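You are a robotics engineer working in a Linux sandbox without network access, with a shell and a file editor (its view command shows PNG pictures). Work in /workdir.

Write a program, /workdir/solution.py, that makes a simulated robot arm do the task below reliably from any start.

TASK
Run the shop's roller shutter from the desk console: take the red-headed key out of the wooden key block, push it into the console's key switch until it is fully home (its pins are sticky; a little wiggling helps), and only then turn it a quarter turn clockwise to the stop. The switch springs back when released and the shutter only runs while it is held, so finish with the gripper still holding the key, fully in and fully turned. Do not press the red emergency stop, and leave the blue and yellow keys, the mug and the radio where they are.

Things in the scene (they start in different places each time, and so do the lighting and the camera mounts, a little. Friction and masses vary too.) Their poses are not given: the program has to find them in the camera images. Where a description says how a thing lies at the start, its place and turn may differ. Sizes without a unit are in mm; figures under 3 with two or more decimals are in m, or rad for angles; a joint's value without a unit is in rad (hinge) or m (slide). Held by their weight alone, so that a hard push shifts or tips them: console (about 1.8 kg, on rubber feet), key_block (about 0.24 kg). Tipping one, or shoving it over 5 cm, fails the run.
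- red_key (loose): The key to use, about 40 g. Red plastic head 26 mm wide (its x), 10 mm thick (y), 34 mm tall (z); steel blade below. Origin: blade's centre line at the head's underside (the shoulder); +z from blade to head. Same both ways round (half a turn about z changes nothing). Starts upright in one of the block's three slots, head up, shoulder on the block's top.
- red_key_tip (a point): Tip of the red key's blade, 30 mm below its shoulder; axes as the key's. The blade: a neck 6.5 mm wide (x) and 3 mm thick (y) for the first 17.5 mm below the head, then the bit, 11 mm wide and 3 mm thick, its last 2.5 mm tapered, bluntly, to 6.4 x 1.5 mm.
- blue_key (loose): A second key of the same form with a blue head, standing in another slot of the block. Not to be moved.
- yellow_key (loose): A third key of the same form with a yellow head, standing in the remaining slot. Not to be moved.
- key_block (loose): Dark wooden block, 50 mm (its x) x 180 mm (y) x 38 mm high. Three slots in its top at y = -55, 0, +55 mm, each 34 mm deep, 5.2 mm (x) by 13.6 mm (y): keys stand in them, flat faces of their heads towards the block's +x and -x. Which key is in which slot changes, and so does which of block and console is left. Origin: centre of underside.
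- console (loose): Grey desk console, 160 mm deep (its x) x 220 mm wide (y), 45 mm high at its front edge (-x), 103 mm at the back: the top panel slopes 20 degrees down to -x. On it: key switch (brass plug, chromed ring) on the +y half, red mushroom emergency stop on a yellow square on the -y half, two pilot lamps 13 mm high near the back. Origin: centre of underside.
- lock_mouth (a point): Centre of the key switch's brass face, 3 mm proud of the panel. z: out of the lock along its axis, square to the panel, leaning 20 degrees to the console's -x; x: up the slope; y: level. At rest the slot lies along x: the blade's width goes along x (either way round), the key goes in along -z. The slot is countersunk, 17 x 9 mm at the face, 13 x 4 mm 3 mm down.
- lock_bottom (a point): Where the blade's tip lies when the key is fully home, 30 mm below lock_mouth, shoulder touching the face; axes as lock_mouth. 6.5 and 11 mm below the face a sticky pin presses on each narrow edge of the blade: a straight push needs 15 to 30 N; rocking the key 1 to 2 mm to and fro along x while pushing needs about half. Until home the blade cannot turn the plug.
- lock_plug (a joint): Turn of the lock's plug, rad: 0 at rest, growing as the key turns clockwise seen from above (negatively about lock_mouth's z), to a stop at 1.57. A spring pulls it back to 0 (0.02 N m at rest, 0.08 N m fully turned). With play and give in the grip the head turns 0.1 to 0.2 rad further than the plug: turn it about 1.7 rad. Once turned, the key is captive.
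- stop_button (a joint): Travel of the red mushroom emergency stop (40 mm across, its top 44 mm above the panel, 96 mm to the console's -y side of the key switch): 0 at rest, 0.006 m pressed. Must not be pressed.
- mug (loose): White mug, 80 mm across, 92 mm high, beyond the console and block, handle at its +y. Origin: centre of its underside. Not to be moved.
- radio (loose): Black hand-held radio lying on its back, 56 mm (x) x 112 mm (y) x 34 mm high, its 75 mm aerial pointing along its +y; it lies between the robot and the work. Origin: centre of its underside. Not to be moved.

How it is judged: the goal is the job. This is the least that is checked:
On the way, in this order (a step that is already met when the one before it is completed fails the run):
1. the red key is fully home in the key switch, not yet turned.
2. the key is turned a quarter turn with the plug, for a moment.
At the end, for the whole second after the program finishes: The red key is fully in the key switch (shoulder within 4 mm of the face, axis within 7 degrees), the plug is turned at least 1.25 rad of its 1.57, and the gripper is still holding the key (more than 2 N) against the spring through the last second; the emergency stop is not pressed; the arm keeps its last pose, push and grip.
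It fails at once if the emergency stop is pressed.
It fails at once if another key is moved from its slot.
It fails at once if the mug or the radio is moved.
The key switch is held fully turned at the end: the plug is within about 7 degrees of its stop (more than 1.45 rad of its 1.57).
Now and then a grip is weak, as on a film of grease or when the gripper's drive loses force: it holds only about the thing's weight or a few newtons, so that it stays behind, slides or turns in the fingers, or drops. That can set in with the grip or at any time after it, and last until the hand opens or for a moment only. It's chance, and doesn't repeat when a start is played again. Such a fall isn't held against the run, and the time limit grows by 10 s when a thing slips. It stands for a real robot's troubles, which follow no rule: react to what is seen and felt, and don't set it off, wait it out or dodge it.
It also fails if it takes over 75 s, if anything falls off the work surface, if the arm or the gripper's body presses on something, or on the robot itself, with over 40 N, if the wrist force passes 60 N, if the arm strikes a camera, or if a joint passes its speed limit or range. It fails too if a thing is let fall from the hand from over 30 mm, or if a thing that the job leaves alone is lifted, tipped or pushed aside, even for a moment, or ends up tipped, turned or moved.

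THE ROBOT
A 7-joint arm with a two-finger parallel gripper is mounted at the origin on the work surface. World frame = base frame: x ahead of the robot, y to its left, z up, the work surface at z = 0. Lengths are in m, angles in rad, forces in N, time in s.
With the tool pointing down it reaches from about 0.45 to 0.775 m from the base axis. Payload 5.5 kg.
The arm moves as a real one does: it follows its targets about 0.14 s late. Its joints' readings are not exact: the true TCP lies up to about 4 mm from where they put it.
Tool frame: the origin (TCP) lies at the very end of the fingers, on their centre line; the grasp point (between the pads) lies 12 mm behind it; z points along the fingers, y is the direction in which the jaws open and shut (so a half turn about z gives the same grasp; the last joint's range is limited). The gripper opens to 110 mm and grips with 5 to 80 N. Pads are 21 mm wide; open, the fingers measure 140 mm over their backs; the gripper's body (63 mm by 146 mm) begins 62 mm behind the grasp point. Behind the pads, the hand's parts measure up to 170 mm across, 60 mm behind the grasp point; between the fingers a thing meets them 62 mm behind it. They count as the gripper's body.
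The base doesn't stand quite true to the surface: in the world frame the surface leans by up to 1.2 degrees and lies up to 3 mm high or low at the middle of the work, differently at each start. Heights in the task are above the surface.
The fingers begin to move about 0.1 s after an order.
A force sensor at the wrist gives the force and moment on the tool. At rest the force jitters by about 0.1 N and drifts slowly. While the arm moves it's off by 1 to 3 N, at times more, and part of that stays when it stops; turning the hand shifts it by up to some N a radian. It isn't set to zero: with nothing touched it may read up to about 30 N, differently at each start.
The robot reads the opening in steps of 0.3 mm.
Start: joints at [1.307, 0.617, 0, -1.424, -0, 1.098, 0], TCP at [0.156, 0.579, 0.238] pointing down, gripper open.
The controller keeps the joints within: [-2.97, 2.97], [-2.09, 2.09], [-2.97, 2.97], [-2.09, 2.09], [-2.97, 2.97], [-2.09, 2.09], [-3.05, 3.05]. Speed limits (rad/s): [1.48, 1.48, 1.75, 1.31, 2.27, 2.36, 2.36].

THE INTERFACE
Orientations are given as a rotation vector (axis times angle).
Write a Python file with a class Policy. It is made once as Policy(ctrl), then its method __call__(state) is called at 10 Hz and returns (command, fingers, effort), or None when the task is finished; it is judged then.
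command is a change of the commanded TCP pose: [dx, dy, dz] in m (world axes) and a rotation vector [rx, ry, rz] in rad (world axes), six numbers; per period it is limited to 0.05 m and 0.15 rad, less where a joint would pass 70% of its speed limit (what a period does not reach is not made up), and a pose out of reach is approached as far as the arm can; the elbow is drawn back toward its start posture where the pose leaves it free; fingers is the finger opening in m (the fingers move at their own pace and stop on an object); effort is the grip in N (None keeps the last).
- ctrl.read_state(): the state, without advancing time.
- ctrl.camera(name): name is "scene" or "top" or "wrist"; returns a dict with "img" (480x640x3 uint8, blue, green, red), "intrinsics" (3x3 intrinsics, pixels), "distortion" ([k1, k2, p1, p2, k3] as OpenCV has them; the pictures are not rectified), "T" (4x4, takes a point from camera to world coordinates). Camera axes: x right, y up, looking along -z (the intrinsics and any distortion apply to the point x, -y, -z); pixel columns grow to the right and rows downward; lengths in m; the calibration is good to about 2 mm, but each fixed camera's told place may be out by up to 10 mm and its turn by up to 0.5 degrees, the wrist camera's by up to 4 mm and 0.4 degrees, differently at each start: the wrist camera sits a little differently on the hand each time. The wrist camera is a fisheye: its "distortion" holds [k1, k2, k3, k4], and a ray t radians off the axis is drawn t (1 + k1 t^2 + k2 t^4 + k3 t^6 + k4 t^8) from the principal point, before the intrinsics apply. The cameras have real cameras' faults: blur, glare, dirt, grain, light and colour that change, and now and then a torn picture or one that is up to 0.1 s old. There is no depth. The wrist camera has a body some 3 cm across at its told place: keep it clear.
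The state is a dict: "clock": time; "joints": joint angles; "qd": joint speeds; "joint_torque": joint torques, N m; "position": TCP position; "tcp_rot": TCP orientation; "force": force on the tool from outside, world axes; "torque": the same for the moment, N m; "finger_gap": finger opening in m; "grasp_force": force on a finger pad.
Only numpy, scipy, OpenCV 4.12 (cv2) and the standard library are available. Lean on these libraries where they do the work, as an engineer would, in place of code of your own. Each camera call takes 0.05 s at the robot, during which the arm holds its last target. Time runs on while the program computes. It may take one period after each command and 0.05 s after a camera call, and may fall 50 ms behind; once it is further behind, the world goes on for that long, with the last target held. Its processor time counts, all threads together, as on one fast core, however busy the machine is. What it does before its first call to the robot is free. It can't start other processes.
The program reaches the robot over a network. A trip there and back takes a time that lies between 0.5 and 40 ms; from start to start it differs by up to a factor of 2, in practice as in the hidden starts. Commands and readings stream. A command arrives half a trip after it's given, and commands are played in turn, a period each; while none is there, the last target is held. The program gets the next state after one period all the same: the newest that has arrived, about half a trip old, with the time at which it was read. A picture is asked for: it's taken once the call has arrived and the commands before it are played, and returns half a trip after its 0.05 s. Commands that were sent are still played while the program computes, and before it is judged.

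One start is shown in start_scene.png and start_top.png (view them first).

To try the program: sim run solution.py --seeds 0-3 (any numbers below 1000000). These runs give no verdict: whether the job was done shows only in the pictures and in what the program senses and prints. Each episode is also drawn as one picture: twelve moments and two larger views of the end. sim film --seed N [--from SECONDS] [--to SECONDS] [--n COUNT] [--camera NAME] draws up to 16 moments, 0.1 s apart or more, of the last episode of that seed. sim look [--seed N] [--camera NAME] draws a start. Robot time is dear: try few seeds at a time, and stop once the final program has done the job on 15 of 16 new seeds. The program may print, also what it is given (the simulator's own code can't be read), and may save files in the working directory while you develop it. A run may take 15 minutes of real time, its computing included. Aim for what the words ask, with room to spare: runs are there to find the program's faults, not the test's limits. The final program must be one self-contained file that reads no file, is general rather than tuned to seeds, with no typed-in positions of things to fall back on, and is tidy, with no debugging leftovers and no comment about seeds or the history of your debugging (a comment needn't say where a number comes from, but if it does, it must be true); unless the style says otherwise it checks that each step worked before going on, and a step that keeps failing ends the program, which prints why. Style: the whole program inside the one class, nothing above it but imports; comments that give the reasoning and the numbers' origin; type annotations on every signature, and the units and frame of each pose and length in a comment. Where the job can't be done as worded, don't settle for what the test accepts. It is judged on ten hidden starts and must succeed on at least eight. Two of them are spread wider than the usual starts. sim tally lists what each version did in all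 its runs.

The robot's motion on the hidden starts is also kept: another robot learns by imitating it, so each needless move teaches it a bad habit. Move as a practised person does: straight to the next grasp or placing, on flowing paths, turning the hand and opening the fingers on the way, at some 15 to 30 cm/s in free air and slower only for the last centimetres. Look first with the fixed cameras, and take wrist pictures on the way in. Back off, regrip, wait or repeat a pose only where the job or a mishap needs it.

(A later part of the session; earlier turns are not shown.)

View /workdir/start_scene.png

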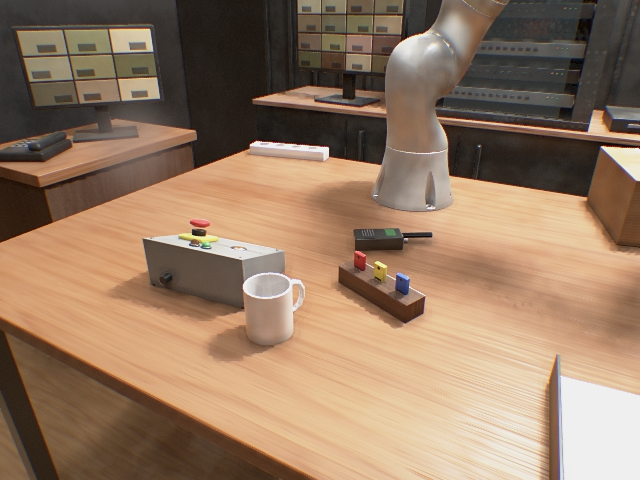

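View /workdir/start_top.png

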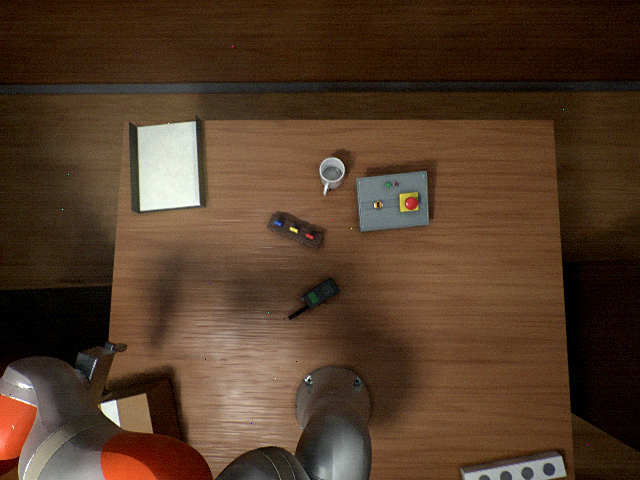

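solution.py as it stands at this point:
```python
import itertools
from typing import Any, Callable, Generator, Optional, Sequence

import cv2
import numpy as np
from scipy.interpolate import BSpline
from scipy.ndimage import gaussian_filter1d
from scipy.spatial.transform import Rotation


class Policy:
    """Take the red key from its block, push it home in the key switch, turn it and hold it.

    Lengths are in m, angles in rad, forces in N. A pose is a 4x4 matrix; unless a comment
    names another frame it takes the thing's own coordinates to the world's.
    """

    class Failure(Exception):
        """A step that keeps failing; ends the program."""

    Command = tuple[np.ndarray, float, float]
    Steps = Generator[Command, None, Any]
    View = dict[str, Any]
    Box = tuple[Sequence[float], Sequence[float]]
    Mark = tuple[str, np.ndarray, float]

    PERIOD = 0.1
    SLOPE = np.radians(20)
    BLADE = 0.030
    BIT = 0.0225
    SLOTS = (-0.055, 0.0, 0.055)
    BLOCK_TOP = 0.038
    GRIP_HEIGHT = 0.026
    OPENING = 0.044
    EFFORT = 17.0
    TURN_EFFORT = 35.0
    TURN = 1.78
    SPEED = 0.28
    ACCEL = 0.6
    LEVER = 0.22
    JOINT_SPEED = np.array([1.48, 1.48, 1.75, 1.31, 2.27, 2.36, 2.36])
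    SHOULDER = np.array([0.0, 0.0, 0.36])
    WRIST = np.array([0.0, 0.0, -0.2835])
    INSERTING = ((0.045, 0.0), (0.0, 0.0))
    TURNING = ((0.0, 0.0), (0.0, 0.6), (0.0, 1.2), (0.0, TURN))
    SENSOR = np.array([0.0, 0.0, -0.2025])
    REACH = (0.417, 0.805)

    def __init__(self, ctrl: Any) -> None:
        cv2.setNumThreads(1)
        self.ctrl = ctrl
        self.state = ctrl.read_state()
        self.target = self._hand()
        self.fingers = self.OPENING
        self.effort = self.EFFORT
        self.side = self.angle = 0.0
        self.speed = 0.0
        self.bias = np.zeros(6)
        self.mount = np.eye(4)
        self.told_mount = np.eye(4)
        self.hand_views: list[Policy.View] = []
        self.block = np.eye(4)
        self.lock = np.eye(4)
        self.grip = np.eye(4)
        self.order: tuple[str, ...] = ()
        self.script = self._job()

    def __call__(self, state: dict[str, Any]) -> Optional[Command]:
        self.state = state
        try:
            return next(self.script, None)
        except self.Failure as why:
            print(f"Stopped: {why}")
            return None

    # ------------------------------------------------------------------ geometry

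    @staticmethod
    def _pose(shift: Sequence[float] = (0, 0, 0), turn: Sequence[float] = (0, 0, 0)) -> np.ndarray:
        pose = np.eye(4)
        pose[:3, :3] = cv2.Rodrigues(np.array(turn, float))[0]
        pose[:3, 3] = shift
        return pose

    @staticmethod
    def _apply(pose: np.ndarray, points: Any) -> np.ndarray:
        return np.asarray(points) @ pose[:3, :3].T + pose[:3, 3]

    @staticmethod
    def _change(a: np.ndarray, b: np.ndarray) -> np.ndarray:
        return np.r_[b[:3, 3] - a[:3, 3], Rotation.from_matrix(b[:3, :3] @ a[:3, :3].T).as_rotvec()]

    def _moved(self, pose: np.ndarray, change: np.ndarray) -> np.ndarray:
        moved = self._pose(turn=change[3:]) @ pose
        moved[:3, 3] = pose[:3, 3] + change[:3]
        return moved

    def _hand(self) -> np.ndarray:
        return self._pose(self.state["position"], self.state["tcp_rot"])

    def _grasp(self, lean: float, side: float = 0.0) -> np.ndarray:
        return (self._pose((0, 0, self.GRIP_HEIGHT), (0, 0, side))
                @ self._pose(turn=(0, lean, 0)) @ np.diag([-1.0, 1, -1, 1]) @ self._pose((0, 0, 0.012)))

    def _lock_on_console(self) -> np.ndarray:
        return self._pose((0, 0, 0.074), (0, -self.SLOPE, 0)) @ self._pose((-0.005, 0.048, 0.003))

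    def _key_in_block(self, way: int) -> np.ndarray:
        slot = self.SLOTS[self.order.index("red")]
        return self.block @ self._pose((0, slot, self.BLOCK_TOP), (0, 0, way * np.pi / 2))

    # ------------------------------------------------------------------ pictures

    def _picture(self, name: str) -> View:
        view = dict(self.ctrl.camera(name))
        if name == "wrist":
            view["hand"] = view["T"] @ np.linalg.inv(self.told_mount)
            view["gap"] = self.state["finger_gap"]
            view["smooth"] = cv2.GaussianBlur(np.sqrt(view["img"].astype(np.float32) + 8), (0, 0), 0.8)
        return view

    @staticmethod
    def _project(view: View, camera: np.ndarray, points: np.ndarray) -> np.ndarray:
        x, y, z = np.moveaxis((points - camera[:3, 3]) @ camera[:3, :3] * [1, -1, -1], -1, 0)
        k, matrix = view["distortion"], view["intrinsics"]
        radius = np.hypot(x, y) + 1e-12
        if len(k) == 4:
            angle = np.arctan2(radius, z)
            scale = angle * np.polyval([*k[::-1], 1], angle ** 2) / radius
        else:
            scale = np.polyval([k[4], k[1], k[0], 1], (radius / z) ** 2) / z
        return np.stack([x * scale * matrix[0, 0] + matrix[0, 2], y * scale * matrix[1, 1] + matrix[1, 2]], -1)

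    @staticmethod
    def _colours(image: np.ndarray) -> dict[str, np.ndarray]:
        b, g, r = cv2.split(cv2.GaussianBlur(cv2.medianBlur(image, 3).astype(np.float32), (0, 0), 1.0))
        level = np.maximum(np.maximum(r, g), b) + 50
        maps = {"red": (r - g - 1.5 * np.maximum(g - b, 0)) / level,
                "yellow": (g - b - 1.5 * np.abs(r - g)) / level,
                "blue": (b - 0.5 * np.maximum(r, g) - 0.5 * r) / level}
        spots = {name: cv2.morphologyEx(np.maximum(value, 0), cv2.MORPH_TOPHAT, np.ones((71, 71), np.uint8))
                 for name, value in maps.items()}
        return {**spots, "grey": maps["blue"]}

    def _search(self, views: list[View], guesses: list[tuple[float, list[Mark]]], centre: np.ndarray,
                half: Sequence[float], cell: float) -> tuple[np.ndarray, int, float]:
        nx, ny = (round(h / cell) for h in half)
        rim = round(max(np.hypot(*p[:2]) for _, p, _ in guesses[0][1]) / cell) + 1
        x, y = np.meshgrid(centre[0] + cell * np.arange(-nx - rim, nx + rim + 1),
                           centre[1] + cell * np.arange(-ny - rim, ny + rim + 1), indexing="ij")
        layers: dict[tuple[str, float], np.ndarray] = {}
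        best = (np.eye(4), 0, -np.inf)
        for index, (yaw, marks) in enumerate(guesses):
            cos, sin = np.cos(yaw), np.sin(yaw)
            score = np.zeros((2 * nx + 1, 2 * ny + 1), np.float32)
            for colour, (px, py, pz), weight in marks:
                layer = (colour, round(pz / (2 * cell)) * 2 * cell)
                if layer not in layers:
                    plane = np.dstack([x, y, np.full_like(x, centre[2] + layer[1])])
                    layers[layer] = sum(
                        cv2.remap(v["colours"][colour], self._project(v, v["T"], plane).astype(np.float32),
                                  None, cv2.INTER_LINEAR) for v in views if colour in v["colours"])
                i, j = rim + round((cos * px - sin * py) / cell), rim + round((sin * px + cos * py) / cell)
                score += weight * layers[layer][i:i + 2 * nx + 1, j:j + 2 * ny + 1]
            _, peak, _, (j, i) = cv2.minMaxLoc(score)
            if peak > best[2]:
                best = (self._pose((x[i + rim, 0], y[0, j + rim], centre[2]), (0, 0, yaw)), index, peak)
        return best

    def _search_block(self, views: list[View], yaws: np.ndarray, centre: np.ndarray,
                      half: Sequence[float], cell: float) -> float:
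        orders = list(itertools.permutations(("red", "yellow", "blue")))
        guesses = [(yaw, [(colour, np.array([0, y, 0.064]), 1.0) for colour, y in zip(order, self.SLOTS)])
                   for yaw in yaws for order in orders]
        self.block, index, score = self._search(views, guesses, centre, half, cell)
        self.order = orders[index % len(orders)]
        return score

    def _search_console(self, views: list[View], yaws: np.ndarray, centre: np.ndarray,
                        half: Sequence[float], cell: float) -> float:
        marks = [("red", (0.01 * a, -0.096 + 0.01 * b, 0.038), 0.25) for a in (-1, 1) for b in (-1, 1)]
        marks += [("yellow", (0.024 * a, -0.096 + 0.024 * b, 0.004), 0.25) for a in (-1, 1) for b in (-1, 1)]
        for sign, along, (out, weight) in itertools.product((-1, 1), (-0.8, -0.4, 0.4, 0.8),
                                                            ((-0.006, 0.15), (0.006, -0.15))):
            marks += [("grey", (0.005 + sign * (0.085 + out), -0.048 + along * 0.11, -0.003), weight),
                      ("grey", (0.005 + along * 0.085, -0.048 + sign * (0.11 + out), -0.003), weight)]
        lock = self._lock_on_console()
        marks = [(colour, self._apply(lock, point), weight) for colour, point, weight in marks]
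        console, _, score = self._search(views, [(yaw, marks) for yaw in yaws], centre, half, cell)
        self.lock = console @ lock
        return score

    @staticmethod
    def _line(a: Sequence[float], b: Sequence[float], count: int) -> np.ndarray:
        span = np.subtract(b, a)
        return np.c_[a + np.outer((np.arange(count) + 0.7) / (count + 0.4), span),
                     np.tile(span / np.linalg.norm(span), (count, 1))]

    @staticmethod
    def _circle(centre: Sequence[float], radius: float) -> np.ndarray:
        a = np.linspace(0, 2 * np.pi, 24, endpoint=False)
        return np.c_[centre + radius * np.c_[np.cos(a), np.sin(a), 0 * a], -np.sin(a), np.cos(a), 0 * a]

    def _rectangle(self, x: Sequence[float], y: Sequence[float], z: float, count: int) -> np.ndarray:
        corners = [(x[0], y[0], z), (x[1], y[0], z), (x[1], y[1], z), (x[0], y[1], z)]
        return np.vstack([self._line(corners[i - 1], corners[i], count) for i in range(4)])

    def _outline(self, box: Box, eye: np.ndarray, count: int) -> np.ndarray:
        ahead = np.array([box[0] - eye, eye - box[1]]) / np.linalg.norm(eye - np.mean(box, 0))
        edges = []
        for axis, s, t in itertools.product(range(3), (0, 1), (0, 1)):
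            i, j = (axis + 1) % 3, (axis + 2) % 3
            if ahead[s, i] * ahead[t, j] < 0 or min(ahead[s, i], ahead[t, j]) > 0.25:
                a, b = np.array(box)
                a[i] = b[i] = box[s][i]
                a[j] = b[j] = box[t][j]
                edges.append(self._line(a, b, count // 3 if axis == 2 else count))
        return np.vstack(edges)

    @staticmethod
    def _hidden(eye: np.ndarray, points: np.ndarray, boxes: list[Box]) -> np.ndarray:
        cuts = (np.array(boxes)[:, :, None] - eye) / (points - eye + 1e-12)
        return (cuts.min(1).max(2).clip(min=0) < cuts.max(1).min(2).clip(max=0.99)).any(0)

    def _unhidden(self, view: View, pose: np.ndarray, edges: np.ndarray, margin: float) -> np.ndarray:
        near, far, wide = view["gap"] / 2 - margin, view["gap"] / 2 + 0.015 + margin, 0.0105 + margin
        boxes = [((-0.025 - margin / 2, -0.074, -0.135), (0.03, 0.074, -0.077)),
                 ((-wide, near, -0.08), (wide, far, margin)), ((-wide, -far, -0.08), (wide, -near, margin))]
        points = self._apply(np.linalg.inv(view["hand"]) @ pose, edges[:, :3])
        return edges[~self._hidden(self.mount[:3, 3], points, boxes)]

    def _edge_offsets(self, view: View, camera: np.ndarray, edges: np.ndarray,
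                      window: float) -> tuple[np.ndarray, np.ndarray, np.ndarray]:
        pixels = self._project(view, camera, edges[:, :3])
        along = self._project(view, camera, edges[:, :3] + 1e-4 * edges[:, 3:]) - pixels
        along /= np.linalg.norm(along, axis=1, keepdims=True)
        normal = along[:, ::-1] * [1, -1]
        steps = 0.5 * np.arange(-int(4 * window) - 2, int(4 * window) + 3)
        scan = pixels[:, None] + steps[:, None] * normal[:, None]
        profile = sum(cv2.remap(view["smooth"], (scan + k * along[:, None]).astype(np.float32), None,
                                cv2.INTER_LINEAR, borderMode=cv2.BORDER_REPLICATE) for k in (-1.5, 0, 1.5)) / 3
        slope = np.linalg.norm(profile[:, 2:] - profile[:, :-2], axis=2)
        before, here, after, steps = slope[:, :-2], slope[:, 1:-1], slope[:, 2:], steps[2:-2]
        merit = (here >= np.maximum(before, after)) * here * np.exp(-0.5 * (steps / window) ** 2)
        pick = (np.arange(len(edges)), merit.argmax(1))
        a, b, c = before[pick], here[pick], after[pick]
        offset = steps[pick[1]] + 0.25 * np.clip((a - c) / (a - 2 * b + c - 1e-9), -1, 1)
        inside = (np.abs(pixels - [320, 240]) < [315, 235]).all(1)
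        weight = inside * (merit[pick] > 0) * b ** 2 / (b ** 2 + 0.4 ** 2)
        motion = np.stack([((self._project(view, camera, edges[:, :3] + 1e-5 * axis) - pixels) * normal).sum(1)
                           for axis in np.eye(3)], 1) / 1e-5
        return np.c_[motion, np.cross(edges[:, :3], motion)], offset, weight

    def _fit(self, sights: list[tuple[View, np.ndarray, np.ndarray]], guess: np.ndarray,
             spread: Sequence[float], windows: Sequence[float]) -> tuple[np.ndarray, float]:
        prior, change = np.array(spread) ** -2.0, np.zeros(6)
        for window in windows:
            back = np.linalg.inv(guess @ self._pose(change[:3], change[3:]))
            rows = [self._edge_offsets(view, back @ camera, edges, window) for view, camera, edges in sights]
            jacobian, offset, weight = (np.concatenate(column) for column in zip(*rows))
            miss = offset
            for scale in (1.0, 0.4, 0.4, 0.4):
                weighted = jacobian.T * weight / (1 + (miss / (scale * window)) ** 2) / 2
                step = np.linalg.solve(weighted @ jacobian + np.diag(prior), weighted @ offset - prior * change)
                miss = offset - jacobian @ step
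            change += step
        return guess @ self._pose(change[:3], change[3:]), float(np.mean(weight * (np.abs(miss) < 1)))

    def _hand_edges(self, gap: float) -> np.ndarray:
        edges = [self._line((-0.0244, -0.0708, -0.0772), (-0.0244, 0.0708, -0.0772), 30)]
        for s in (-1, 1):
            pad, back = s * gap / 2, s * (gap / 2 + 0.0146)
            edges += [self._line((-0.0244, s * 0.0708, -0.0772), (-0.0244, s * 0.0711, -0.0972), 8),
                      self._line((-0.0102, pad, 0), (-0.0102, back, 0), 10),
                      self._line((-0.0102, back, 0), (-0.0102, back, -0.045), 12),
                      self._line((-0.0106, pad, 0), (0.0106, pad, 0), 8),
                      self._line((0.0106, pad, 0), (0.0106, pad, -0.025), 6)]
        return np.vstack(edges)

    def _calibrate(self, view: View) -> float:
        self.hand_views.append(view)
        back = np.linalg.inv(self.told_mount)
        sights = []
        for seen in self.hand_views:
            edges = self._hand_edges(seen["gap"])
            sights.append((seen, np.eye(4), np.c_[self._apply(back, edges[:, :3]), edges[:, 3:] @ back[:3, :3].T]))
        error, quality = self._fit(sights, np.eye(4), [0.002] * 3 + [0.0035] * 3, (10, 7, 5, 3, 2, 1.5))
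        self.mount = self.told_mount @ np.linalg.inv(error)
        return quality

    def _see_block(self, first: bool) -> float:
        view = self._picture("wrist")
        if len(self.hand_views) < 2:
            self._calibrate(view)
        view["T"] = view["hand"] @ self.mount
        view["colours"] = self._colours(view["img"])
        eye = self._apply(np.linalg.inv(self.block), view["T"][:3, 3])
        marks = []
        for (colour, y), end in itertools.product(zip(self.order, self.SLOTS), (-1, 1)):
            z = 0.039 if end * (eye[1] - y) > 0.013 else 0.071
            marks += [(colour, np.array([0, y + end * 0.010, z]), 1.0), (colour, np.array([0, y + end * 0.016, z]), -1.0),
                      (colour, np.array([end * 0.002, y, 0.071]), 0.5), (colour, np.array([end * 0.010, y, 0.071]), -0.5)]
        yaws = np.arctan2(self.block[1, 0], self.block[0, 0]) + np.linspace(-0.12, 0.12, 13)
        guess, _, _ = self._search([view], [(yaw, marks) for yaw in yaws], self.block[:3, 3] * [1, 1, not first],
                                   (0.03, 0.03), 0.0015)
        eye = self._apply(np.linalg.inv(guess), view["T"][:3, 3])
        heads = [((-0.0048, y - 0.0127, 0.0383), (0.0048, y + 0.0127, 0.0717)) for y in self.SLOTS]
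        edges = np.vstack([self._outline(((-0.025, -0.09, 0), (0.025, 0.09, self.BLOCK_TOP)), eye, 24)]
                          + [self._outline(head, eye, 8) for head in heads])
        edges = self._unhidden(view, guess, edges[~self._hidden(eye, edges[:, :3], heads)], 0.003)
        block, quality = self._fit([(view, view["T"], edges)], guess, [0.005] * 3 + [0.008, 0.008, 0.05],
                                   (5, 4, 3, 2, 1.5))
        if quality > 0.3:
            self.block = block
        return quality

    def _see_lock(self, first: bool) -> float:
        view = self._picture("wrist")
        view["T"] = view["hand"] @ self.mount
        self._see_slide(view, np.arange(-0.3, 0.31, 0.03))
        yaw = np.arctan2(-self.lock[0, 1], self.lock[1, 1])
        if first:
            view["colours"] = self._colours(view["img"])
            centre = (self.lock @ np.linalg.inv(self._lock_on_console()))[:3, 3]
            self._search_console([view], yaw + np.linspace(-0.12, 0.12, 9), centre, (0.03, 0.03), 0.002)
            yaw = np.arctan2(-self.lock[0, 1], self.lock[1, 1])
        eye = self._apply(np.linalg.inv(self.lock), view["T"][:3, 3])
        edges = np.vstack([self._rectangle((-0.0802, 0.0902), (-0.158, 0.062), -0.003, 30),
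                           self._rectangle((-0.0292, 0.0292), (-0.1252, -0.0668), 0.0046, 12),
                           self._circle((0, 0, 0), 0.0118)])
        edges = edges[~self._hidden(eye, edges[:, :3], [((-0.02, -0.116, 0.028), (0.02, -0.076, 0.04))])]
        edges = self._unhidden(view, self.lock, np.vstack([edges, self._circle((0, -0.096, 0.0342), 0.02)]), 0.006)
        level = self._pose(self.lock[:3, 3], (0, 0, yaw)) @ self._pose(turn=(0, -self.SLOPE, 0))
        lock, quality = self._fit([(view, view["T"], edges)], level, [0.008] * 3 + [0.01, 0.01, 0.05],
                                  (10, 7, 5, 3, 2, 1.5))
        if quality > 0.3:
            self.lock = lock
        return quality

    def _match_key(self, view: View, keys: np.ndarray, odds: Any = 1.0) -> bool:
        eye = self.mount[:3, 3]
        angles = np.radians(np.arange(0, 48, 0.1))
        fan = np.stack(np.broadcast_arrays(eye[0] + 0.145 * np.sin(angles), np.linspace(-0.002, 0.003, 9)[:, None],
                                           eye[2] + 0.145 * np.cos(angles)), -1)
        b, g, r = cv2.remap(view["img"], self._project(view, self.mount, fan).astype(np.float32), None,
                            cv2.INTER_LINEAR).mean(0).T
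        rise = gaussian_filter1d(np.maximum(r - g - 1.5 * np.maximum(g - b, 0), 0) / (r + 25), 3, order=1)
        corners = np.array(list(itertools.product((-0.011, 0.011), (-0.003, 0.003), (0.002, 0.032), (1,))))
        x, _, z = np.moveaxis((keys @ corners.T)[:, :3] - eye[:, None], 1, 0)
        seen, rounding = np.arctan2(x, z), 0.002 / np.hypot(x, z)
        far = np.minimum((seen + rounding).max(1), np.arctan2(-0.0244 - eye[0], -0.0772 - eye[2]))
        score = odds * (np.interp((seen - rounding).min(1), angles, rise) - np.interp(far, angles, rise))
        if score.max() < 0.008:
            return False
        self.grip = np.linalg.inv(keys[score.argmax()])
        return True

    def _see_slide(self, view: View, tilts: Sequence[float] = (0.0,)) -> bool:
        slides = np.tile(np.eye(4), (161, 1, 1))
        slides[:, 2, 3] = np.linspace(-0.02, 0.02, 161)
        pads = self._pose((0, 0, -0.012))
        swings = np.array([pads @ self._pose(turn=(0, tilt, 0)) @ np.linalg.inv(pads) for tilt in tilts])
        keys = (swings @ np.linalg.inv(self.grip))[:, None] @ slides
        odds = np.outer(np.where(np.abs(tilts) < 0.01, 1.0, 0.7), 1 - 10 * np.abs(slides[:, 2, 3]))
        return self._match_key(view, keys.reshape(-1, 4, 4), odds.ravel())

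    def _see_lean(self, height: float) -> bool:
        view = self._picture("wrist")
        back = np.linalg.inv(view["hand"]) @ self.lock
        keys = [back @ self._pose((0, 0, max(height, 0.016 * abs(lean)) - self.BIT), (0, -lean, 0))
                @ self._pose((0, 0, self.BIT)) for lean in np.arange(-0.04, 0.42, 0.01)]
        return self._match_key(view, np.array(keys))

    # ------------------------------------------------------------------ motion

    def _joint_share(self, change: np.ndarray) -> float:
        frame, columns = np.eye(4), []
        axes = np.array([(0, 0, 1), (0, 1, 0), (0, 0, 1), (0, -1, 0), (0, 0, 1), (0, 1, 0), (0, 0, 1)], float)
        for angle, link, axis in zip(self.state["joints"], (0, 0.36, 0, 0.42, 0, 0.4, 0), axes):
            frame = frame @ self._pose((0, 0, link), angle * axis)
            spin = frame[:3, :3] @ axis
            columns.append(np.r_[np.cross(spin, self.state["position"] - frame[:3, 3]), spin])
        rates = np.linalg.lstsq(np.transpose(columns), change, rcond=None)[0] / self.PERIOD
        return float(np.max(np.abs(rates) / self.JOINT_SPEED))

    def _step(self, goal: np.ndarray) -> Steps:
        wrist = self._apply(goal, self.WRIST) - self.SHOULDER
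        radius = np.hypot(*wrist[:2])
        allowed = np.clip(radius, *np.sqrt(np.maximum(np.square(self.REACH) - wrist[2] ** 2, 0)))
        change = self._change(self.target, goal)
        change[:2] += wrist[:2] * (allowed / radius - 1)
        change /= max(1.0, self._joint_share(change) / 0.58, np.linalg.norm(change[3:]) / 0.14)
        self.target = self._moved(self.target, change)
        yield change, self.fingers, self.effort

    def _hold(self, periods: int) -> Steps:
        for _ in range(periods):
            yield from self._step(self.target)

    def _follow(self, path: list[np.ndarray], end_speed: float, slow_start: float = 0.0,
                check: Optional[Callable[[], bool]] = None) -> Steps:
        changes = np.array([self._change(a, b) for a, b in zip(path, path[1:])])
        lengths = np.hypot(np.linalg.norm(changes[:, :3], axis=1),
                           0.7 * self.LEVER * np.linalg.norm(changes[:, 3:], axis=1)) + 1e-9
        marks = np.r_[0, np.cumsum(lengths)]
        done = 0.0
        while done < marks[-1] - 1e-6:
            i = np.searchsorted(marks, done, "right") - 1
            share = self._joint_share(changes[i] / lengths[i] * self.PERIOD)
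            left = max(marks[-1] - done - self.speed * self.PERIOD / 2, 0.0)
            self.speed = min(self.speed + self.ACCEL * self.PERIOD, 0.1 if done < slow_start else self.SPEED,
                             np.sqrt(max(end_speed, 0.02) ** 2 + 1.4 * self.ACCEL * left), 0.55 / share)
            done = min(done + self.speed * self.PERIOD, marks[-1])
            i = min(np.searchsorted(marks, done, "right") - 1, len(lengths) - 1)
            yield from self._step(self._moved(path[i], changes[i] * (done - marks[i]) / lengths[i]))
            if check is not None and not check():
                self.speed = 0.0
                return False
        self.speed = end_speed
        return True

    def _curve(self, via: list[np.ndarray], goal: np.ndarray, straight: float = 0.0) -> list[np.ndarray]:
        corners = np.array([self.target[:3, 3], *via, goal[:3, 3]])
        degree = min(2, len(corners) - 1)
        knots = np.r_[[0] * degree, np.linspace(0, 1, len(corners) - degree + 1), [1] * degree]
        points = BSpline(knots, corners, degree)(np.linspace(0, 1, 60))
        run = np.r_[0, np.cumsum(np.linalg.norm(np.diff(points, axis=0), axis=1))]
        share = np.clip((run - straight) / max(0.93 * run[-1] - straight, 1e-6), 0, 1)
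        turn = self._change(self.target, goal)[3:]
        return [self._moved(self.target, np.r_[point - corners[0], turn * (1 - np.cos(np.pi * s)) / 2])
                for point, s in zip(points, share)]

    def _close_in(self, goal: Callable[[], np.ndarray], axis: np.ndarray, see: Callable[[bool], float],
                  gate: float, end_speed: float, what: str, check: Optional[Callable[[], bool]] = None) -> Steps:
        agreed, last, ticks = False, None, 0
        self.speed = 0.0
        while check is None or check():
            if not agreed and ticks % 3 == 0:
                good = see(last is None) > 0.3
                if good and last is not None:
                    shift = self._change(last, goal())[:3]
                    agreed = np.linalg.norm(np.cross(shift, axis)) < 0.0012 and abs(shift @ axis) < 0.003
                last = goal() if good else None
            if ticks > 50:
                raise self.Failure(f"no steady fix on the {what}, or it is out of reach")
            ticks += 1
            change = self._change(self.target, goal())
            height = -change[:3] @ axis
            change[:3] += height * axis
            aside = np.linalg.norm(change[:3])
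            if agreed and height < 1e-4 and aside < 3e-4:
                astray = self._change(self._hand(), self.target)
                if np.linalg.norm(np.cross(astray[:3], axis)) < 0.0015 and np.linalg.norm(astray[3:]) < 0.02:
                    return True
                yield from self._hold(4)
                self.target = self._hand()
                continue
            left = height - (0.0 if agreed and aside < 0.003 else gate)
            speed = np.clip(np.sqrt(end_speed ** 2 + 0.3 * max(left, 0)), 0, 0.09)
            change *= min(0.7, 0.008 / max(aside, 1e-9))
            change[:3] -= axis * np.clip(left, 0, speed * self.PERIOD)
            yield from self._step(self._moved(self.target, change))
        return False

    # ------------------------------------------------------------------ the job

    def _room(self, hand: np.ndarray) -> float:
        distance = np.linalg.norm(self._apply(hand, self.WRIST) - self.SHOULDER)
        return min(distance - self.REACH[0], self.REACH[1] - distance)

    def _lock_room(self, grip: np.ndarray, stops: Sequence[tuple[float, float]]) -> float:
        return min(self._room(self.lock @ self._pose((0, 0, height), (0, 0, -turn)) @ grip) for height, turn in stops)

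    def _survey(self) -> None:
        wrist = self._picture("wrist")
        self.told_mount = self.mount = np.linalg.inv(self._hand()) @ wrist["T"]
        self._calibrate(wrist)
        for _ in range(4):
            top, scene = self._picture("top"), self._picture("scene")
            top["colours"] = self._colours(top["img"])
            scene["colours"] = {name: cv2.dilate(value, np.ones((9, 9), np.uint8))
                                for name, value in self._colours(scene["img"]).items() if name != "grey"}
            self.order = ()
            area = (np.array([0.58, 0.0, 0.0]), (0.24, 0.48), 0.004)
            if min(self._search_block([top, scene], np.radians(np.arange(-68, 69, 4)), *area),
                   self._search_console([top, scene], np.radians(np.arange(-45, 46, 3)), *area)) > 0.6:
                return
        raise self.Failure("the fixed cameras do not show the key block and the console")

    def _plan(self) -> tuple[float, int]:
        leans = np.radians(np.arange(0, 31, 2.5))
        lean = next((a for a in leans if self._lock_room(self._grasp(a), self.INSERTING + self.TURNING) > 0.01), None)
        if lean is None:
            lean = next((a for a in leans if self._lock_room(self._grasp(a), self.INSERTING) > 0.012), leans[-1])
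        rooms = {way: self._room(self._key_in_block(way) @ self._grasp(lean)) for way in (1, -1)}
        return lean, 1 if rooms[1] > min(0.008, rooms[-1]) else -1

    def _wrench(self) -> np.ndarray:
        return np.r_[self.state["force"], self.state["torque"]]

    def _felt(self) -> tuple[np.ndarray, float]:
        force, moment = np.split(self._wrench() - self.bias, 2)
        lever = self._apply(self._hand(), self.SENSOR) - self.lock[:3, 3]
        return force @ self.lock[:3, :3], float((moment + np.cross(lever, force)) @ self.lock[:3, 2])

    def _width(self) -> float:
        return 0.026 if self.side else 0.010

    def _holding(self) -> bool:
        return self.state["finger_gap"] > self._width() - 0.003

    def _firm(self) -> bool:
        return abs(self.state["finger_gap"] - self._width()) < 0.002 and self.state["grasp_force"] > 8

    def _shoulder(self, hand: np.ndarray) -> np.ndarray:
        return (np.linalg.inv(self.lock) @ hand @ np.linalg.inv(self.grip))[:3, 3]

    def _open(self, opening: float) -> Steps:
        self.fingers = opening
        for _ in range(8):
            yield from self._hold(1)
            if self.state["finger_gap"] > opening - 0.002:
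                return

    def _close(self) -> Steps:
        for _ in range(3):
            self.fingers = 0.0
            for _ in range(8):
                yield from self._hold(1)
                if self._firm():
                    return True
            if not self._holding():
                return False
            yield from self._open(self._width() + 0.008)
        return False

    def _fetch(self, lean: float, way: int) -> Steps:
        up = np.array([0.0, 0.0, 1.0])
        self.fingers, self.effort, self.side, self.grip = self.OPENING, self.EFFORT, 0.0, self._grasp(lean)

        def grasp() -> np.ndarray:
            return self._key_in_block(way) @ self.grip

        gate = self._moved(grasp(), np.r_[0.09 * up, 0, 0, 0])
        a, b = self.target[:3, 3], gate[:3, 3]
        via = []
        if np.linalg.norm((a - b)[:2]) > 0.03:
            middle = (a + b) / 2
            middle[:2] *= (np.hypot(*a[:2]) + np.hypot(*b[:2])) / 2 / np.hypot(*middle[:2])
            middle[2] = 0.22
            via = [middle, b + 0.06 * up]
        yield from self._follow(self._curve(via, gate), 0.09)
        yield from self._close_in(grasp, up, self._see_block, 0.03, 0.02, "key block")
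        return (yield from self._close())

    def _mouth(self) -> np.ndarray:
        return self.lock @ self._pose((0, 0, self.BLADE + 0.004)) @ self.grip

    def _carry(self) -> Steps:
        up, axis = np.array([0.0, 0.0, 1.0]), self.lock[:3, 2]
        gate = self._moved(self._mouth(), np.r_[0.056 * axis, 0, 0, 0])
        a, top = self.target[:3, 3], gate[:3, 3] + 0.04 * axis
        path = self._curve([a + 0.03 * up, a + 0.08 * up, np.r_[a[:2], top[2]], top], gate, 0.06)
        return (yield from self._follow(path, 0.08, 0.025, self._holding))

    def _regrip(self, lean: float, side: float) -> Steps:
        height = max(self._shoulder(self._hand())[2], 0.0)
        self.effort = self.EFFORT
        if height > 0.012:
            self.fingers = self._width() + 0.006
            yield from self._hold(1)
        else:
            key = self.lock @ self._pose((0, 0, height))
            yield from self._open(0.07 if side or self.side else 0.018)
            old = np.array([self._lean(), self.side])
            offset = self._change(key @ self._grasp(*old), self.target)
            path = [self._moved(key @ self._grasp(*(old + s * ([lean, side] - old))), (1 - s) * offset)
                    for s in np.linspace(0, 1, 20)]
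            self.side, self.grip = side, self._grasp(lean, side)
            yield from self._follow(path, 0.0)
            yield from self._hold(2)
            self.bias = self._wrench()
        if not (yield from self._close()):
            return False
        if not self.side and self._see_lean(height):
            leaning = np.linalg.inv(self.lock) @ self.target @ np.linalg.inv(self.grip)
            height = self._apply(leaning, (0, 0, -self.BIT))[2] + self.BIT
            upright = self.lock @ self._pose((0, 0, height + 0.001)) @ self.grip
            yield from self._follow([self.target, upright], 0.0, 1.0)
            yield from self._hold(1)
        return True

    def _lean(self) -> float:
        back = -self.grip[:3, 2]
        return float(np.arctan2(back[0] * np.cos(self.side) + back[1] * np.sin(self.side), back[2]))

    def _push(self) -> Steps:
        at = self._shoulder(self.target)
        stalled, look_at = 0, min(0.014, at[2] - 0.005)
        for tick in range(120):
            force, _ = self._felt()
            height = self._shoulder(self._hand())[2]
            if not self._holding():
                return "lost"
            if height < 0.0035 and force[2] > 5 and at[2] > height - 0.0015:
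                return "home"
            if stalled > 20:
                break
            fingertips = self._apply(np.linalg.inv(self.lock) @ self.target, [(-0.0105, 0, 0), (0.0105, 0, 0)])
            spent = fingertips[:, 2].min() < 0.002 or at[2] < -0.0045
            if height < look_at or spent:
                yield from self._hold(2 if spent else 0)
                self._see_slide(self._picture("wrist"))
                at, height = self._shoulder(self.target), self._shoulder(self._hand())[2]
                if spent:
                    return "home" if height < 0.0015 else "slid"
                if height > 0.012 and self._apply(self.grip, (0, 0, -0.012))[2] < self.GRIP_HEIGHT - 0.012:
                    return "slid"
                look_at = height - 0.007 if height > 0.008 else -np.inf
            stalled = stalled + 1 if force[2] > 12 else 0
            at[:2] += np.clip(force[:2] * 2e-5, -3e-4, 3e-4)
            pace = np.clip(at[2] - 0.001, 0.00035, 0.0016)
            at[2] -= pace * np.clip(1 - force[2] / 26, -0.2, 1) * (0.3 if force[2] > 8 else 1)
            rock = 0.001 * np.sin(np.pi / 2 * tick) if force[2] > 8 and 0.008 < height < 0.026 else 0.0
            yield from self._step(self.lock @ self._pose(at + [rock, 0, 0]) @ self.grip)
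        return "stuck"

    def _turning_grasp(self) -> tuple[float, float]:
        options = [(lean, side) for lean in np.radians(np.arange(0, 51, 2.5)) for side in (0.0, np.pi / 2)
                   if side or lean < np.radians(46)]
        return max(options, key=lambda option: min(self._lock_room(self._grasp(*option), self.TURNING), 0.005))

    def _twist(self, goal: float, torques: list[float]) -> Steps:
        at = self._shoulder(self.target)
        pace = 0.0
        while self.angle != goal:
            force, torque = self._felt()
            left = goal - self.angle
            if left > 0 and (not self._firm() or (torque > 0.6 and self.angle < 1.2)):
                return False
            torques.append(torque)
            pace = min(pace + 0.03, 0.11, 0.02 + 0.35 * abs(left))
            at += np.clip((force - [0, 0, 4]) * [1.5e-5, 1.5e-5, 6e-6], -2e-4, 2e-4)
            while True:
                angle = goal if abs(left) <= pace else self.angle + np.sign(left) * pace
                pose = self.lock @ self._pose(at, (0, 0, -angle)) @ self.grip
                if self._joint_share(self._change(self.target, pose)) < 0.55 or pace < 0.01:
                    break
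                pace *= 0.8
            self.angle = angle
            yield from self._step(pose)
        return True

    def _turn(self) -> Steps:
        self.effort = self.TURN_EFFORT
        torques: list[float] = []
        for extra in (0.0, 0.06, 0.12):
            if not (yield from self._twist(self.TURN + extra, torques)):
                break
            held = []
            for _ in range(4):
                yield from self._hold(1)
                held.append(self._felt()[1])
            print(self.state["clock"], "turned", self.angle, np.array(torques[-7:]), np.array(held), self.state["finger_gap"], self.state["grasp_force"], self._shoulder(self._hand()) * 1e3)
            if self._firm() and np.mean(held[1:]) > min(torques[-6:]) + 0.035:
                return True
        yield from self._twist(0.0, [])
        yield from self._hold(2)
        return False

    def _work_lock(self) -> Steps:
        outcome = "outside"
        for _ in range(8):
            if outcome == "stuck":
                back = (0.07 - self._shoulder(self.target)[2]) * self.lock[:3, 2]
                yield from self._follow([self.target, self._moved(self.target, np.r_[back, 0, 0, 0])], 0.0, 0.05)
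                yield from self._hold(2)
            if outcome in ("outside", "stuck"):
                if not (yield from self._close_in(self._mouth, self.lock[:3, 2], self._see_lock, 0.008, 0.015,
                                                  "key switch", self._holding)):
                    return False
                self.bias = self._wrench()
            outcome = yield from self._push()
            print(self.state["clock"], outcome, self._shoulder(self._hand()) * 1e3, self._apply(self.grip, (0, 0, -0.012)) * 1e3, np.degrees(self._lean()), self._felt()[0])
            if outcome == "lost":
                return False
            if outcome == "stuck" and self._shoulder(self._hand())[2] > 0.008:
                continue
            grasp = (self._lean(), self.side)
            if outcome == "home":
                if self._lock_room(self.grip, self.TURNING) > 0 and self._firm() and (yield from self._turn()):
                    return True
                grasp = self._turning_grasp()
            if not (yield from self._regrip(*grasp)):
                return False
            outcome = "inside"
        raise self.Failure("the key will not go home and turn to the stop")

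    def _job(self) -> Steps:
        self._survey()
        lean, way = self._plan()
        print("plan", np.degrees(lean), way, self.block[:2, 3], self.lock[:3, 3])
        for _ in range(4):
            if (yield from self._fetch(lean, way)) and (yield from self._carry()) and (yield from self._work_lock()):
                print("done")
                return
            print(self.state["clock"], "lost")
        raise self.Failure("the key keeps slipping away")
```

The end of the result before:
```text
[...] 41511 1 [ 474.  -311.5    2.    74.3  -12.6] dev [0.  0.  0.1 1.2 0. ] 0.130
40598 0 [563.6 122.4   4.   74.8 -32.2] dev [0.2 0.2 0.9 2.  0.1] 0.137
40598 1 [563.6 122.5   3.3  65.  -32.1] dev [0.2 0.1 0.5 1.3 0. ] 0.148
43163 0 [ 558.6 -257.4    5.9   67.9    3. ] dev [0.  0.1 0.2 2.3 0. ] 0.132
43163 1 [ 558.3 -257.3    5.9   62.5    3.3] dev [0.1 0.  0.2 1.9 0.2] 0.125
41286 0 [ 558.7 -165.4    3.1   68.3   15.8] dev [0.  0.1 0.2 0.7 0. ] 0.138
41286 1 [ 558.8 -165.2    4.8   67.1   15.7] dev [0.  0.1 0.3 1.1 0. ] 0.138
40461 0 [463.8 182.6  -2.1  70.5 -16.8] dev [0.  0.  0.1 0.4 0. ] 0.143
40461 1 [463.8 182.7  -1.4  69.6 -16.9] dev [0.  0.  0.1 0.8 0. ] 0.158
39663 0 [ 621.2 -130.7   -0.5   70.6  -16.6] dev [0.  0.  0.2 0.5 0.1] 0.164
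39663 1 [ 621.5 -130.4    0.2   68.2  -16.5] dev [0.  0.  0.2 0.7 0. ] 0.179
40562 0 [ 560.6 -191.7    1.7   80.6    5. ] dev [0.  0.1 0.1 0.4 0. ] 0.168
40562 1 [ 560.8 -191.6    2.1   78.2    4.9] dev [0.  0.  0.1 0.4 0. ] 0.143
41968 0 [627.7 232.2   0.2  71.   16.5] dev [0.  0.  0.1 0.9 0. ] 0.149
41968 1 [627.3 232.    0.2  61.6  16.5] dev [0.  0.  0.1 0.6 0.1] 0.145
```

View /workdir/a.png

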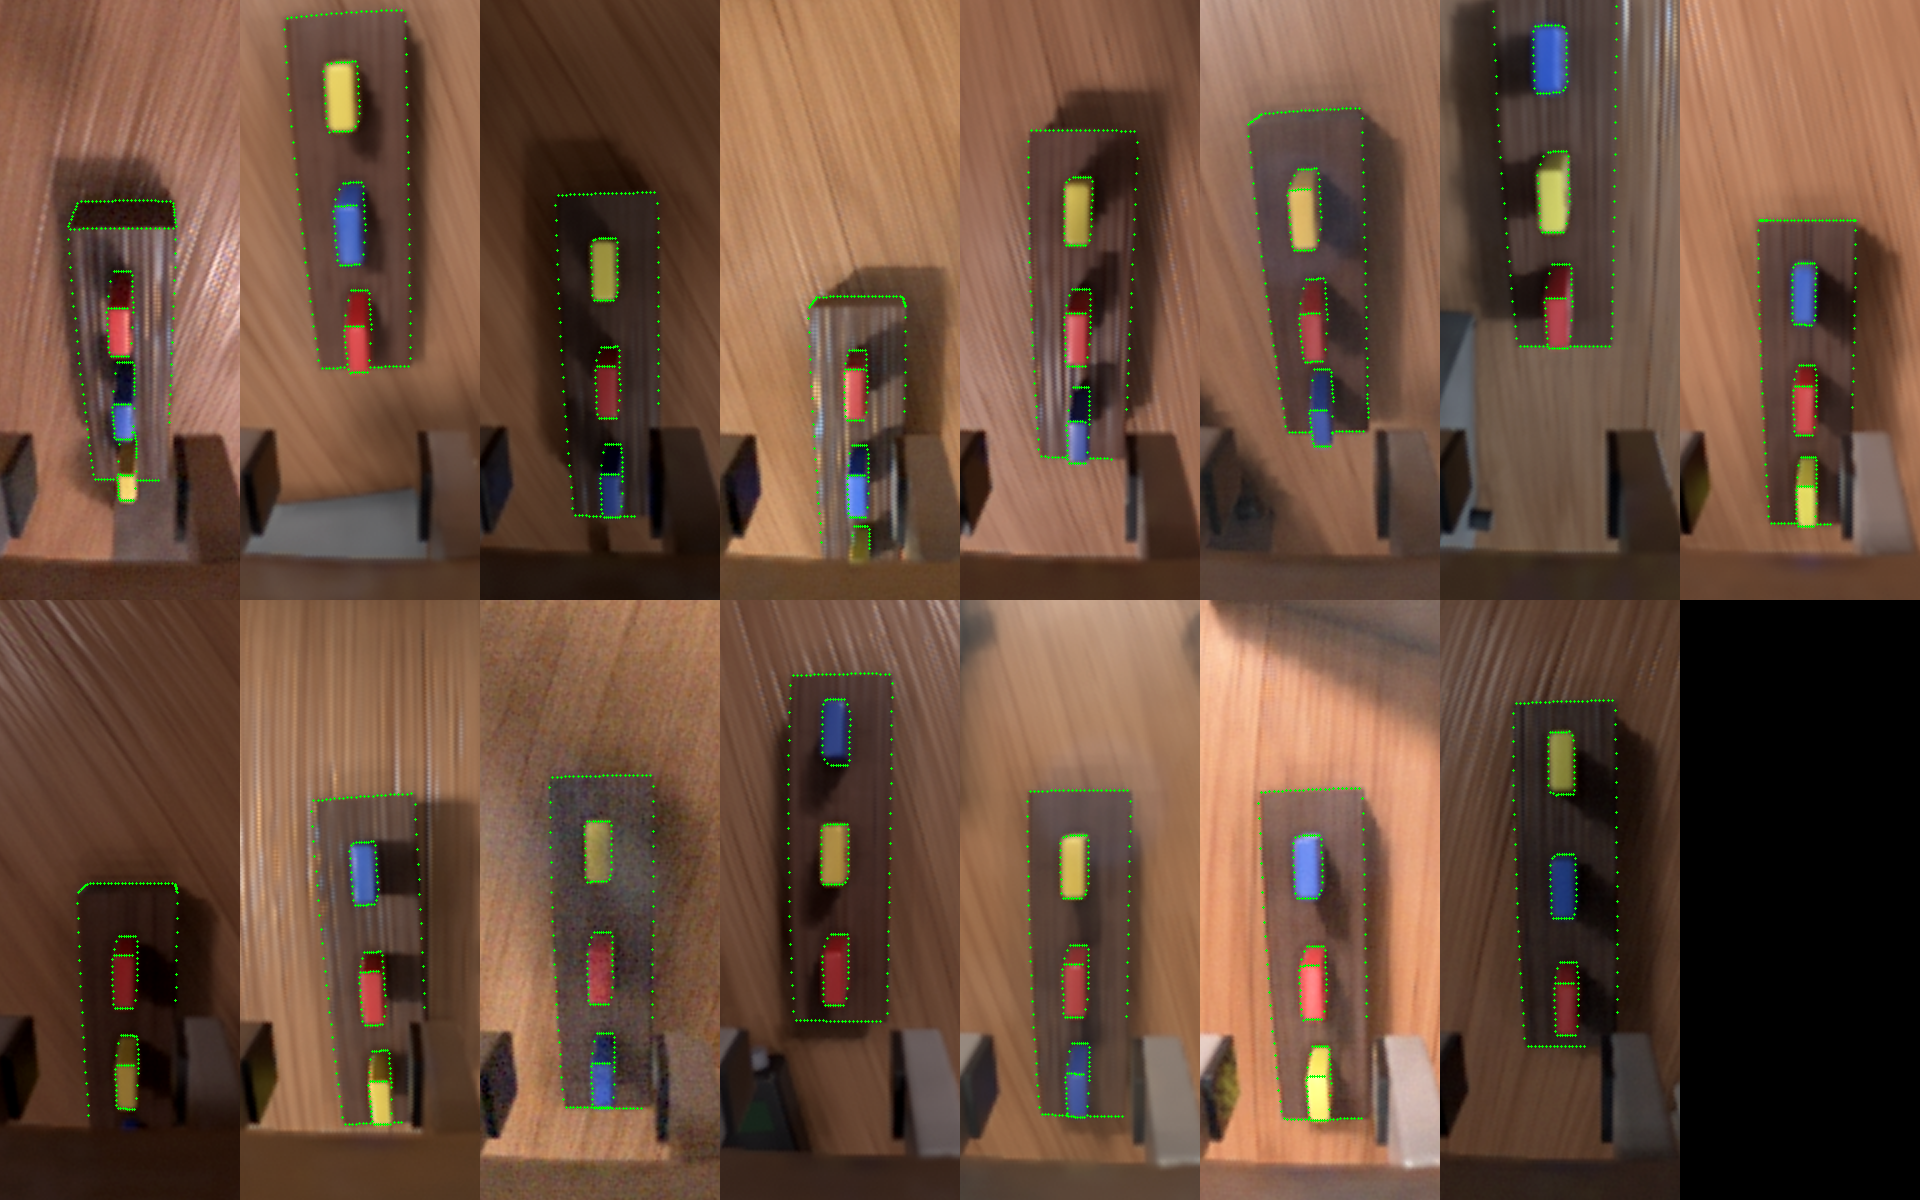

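```bash
cd /workdir; python3 - <<'E'
s=open('solution.py').read()
def sub(a,b):
    global s
    assert a in s,a
    s=s.replace(a,b)
def between(a,b,new):
    global s
    i=s.index(a);j=s.index(b,i) if b else len(s)
    s=s[:i]+new+s[j:]
between("    def _regrip(","    def _lean(",'''    def _regrip(self, lean: float, side: float) -> Steps:
        height = max(self._shoulder(self._hand())[2], 0.0)
        self.effort = self.EFFORT
        if height > 0.012:
            self.fingers = self._width() + 0.006
            yield from self._hold(1)
            if not (yield from self._close()):
                return False
            self._see_lean(height)
        else:
            key = self.lock @ self._pose((0, 0, height))
            yield from self._open(0.07 if side or self.side else 0.018)
            old = np.array([self._lean(), self.side])
            offset = self._change(key @ self._grasp(*old), self.target)
            path = [self._moved(key @ self._grasp(*(old + s * ([lean, side] - old))), (1 - s) * offset)
                    for s in np.linspace(0, 1, 20)]
            self.side, self.grip = side, self._grasp(lean, side)
            yield from self._follow(path, 0.0)
            yield from self._hold(2)
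            if not side and self._see_lean(height):
                key = self.target @ np.linalg.inv(self.grip)
                self.grip = max((self._grasp(lean + extra) for extra in np.arange(0, 0.4, 0.04)),
                                key=lambda grip: min(self._room(key @ grip), 0.001))
                yield from self._follow([self.target, key @ self.grip], 0.0)
                yield from self._hold(1)
            self.bias = self._wrench()
            if not (yield from self._close()):
                return False
        leaning = np.linalg.inv(self.lock) @ self.target @ np.linalg.inv(self.grip)
        print("lean", np.degrees(np.arcsin(leaning[0, 2])), height)
        height = self._apply(leaning, (0, 0, -self.BIT))[2] + self.BIT
        if not self.side:
            yield from self._follow([self.target, self.lock @ self._pose((0, 0, height + 0.0005)) @ self.grip], 0.0, 1.0)
        return True

''')
sub("if left > 0 and (not self._firm() or (torque > 0.6 and self.angle < 1.2)):","if left > 0 and not self._firm():")
sub("""        if quality > 0.3:
            self.block = block
        return quality
""","""        if quality < self.GOOD_FIT or abs(block[2, 3]) > 0.015:
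            return False
        self.block = block
        head = self._apply(self._key_in_block(1), [(x, 0, 0.034) for x in (-0.006, 0, 0.006)])
        u, v = self._project(view, view["T"], head).round().astype(int).T
        if view["colours"]["red"][v.clip(0, 479), u.clip(0, 639)].mean() < 0.08:
            raise self.Failure("the red key is not in its slot")
        return True
""")
sub("""        if quality > 0.3:
            self.lock = lock
        return quality
""","""        if quality < self.GOOD_FIT:
            return False
        self.lock = lock
        return True
""")
sub("good = see(last is None) > 0.3","good = see(last is None)")
sub("    BIT =","    GOOD_FIT = 0.4\n    BIT =")
open('solution.py','w').write(s)
E
./go 11,14-22
```

```text
seed 11: ran (17.21 s, 0.1 s of it while the program computed)
  peaks (forces smoothed over 0.04 s; joint_speed as a share of its limit): {'wrist_N': 15.57, 'joint_speed': 0.63}
  printed:
    id 40116
    plan 0.0 1 [ 0.48  -0.224] [0.463 0.316 0.075]
    13.4833 home [ 0.003  0.566 -2.863] [-0.    0.   26.25] 3.180554681463517e-14 [-0.321 -0.424  5.811]
    15.8833 turned 1.78 [0.216 0.232 0.245 0.259 0.269 0.277 0.285] [0.376 0.384 0.386 0.388] 0.009888 35.015058517456055 [-0.055  0.914 -2.754]
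    done
seed 14: ran (17.95 s, 0.1 s of it while the program computed)
  peaks (forces smoothed over 0.04 s; joint_speed as a share of its limit): {'wrist_N': 21.9, 'joint_speed': 0.5}
  printed:
    id 41902
    plan 22.5 1 [0.68  0.132] [ 0.444 -0.05   0.075]
    11.6167 home [-0.254 -0.04  -0.968] [-0.    0.   26.25] 22.50000000000003 [ 1.389  0.225 13.924]
    lean -6.8386945918664 0.0
    14.2083 home [-0.035 -0.028  0.646] [ 0.  0. 26.] 32.49999999999999 [ 0.957 -0.023  5.209]
    16.6083 turned 1.78 [0.215 0.258 0.119 0.172 0.152 0.1   0.114] [0.19  0.232 0.247 0.247] 0.009888 26.616648137569427 [-0.707 -0.692 -0.079]
    done
seed 15: ran (16.66 s)
  peaks (forces smoothed over 0.04 s; joint_speed as a share of its limit): {'wrist_N': 24.86, 'joint_speed': 0.66}
  printed:
    id 42912
    plan 0.0 1 [ 0.476 -0.252] [0.525 0.171 0.075]
    12.9167 home [-0.301  0.102 -0.669] [-0.    0.   25.75] 3.180554681463517e-14 [-1.255 -1.137 12.173]
    15.3167 turned 1.78 [0.08  0.083 0.072 0.067 0.059 0.049 0.046] [0.126 0.138 0.127 0.124] 0.009888 35.02013683319092 [ 0.224  0.857 -0.389]
    done
seed 16: ran (15.8 s, 0.07 s of it while the program computed)
  peaks (forces smoothed over 0.04 s; joint_speed as a share of its limit): {'wrist_N': 18.29, 'joint_speed': 0.4}
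  printed:
    id 38933
    plan 0.0 1 [0.632 0.08 ] [ 0.557 -0.228  0.075]
    12.075 home [-0.173 -0.327 -2.393] [-0.    0.   26.25] 3.180554681463517e-14 [-1.316  0.269  6.541]
    14.475 turned 1.78 [0.328 0.355 0.391 0.422 0.438 0.458 0.477] [0.579 0.591 0.601 0.594] 0.009888 35.01329720020294 [ 0.08  -0.036 -2.208]
    done
seed 17: ran (16.49 s, 0.05 s of it while the program computed)
  peaks (forces smoothed over 0.04 s; joint_speed as a share of its limit): {'wrist_N': 23.43, 'joint_speed': 0.63}
  printed:
    id 39814
    plan 0.0 1 [ 0.532 -0.156] [0.513 0.232 0.075]
    12.7667 home [-0.086  0.048 -0.402] [-0.   0.  25.5] 3.180554681463517e-14 [-1.282 -1.245 13.624]
    15.1667 turned 1.78 [0.546 0.604 0.663 0.724 0.766 0.808 0.838] [0.949 0.967 0.967 0.972] 0.009888 35.009281039237976 [ 0.074  0.133 -0.045]
    done
seed 18: ran (14.99 s)
  peaks (forces smoothed over 0.04 s; joint_speed as a share of its limit): {'wrist_N': 20.24, 'joint_speed': 0.4}
  printed:
    id 41321
    plan 0.0 1 [0.644 0.148] [ 0.659 -0.216  0.075]
    11.2583 home [ 0.114  0.181 -0.381] [-0.    0.   25.25] 3.180554681463517e-14 [-1.735  0.664 11.458]
    13.6583 turned 1.78 [0.523 0.574 0.637 0.677 0.714 0.748 0.778] [0.888 0.887 0.887 0.887] 0.009888 35.00272214412689 [ 0.513  0.089 -0.036]
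    done
seed 19: ran (17.32 s, 0.07 s of it while the program computed)
  peaks (forces smoothed over 0.04 s; joint_speed as a share of its limit): {'wrist_N': 19.86, 'joint_speed': 0.5}
  printed:
    id 41129
    plan 5.0 1 [0.636 0.22 ] [ 0.519 -0.024  0.075]
    10.9917 home [-0.108 -0.188 -0.788] [-0.    0.   25.75] 5.000000000000033 [ 0.26  -1.232  5.136]
    lean -6.86724448861126e-15 0.0
    13.5917 home [-0.018 -0.023 -0.154] [ 0.  0. 26.] 10.0 [-0.407 -0.114  6.51 ]
    15.9917 turned 1.78 [0.015 0.043 0.035 0.101 0.067 0.108 0.155] [0.224 0.239 0.227 0.228] 0.025647 35.0013542175293 [ 0.172 -0.536 -0.158]
    done
seed 20: stopped at 10.72 s: the force at the wrist passed 60 N (10.72 s, 0.05 s of it while the program computed)
  peaks (forces smoothed over 0.04 s; joint_speed as a share of its limit): {'wrist_N': 63.61, 'joint_speed': 0.42}
  printed:
    id 38599
    plan 20.0 1 [0.588 0.212] [ 0.438 -0.132  0.075]
seed 21: ran (15.83 s)
  peaks (forces smoothed over 0.04 s; joint_speed as a share of its limit): {'wrist_N': 13.65, 'joint_speed': 0.64}
  printed:
    id 45023
    plan 0.0 1 [ 0.564 -0.16 ] [0.515 0.272 0.075]
    12.1083 home [-0.109  0.061 -1.068] [-0.  0. 25.] 3.180554681463517e-14 [-0.406 -0.365  5.345]
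    14.5083 turned 1.78 [-0.269 -0.283 -0.282 -0.295 -0.288 -0.294 -0.277] [-0.195 -0.185 -0.184 -0.18 ] 0.009888 35.01391053199768 [-0.007  0.514 -1.018]
    done
seed 22: ran (15.32 s)
  peaks (forces smoothed over 0.04 s; joint_speed as a share of its limit): {'wrist_N': 16.84, 'joint_speed': 0.48}
  printed:
    id 40400
    plan 2.5 1 [0.596 0.232] [ 0.489 -0.189  0.075]
    11.6 home [-0.366 -0.039 -1.349] [-0.   0.  25.5] 2.500000000000033 [-0.743  0.077  5.951]
    14.0 turned 1.78 [0.721 0.765 0.791 0.827 0.826 0.834 0.838] [0.914 0.921 0.925 0.924] 0.009888 35.00841200351715 [-0.489 -0.759 -1.213]
    done
10 run
```

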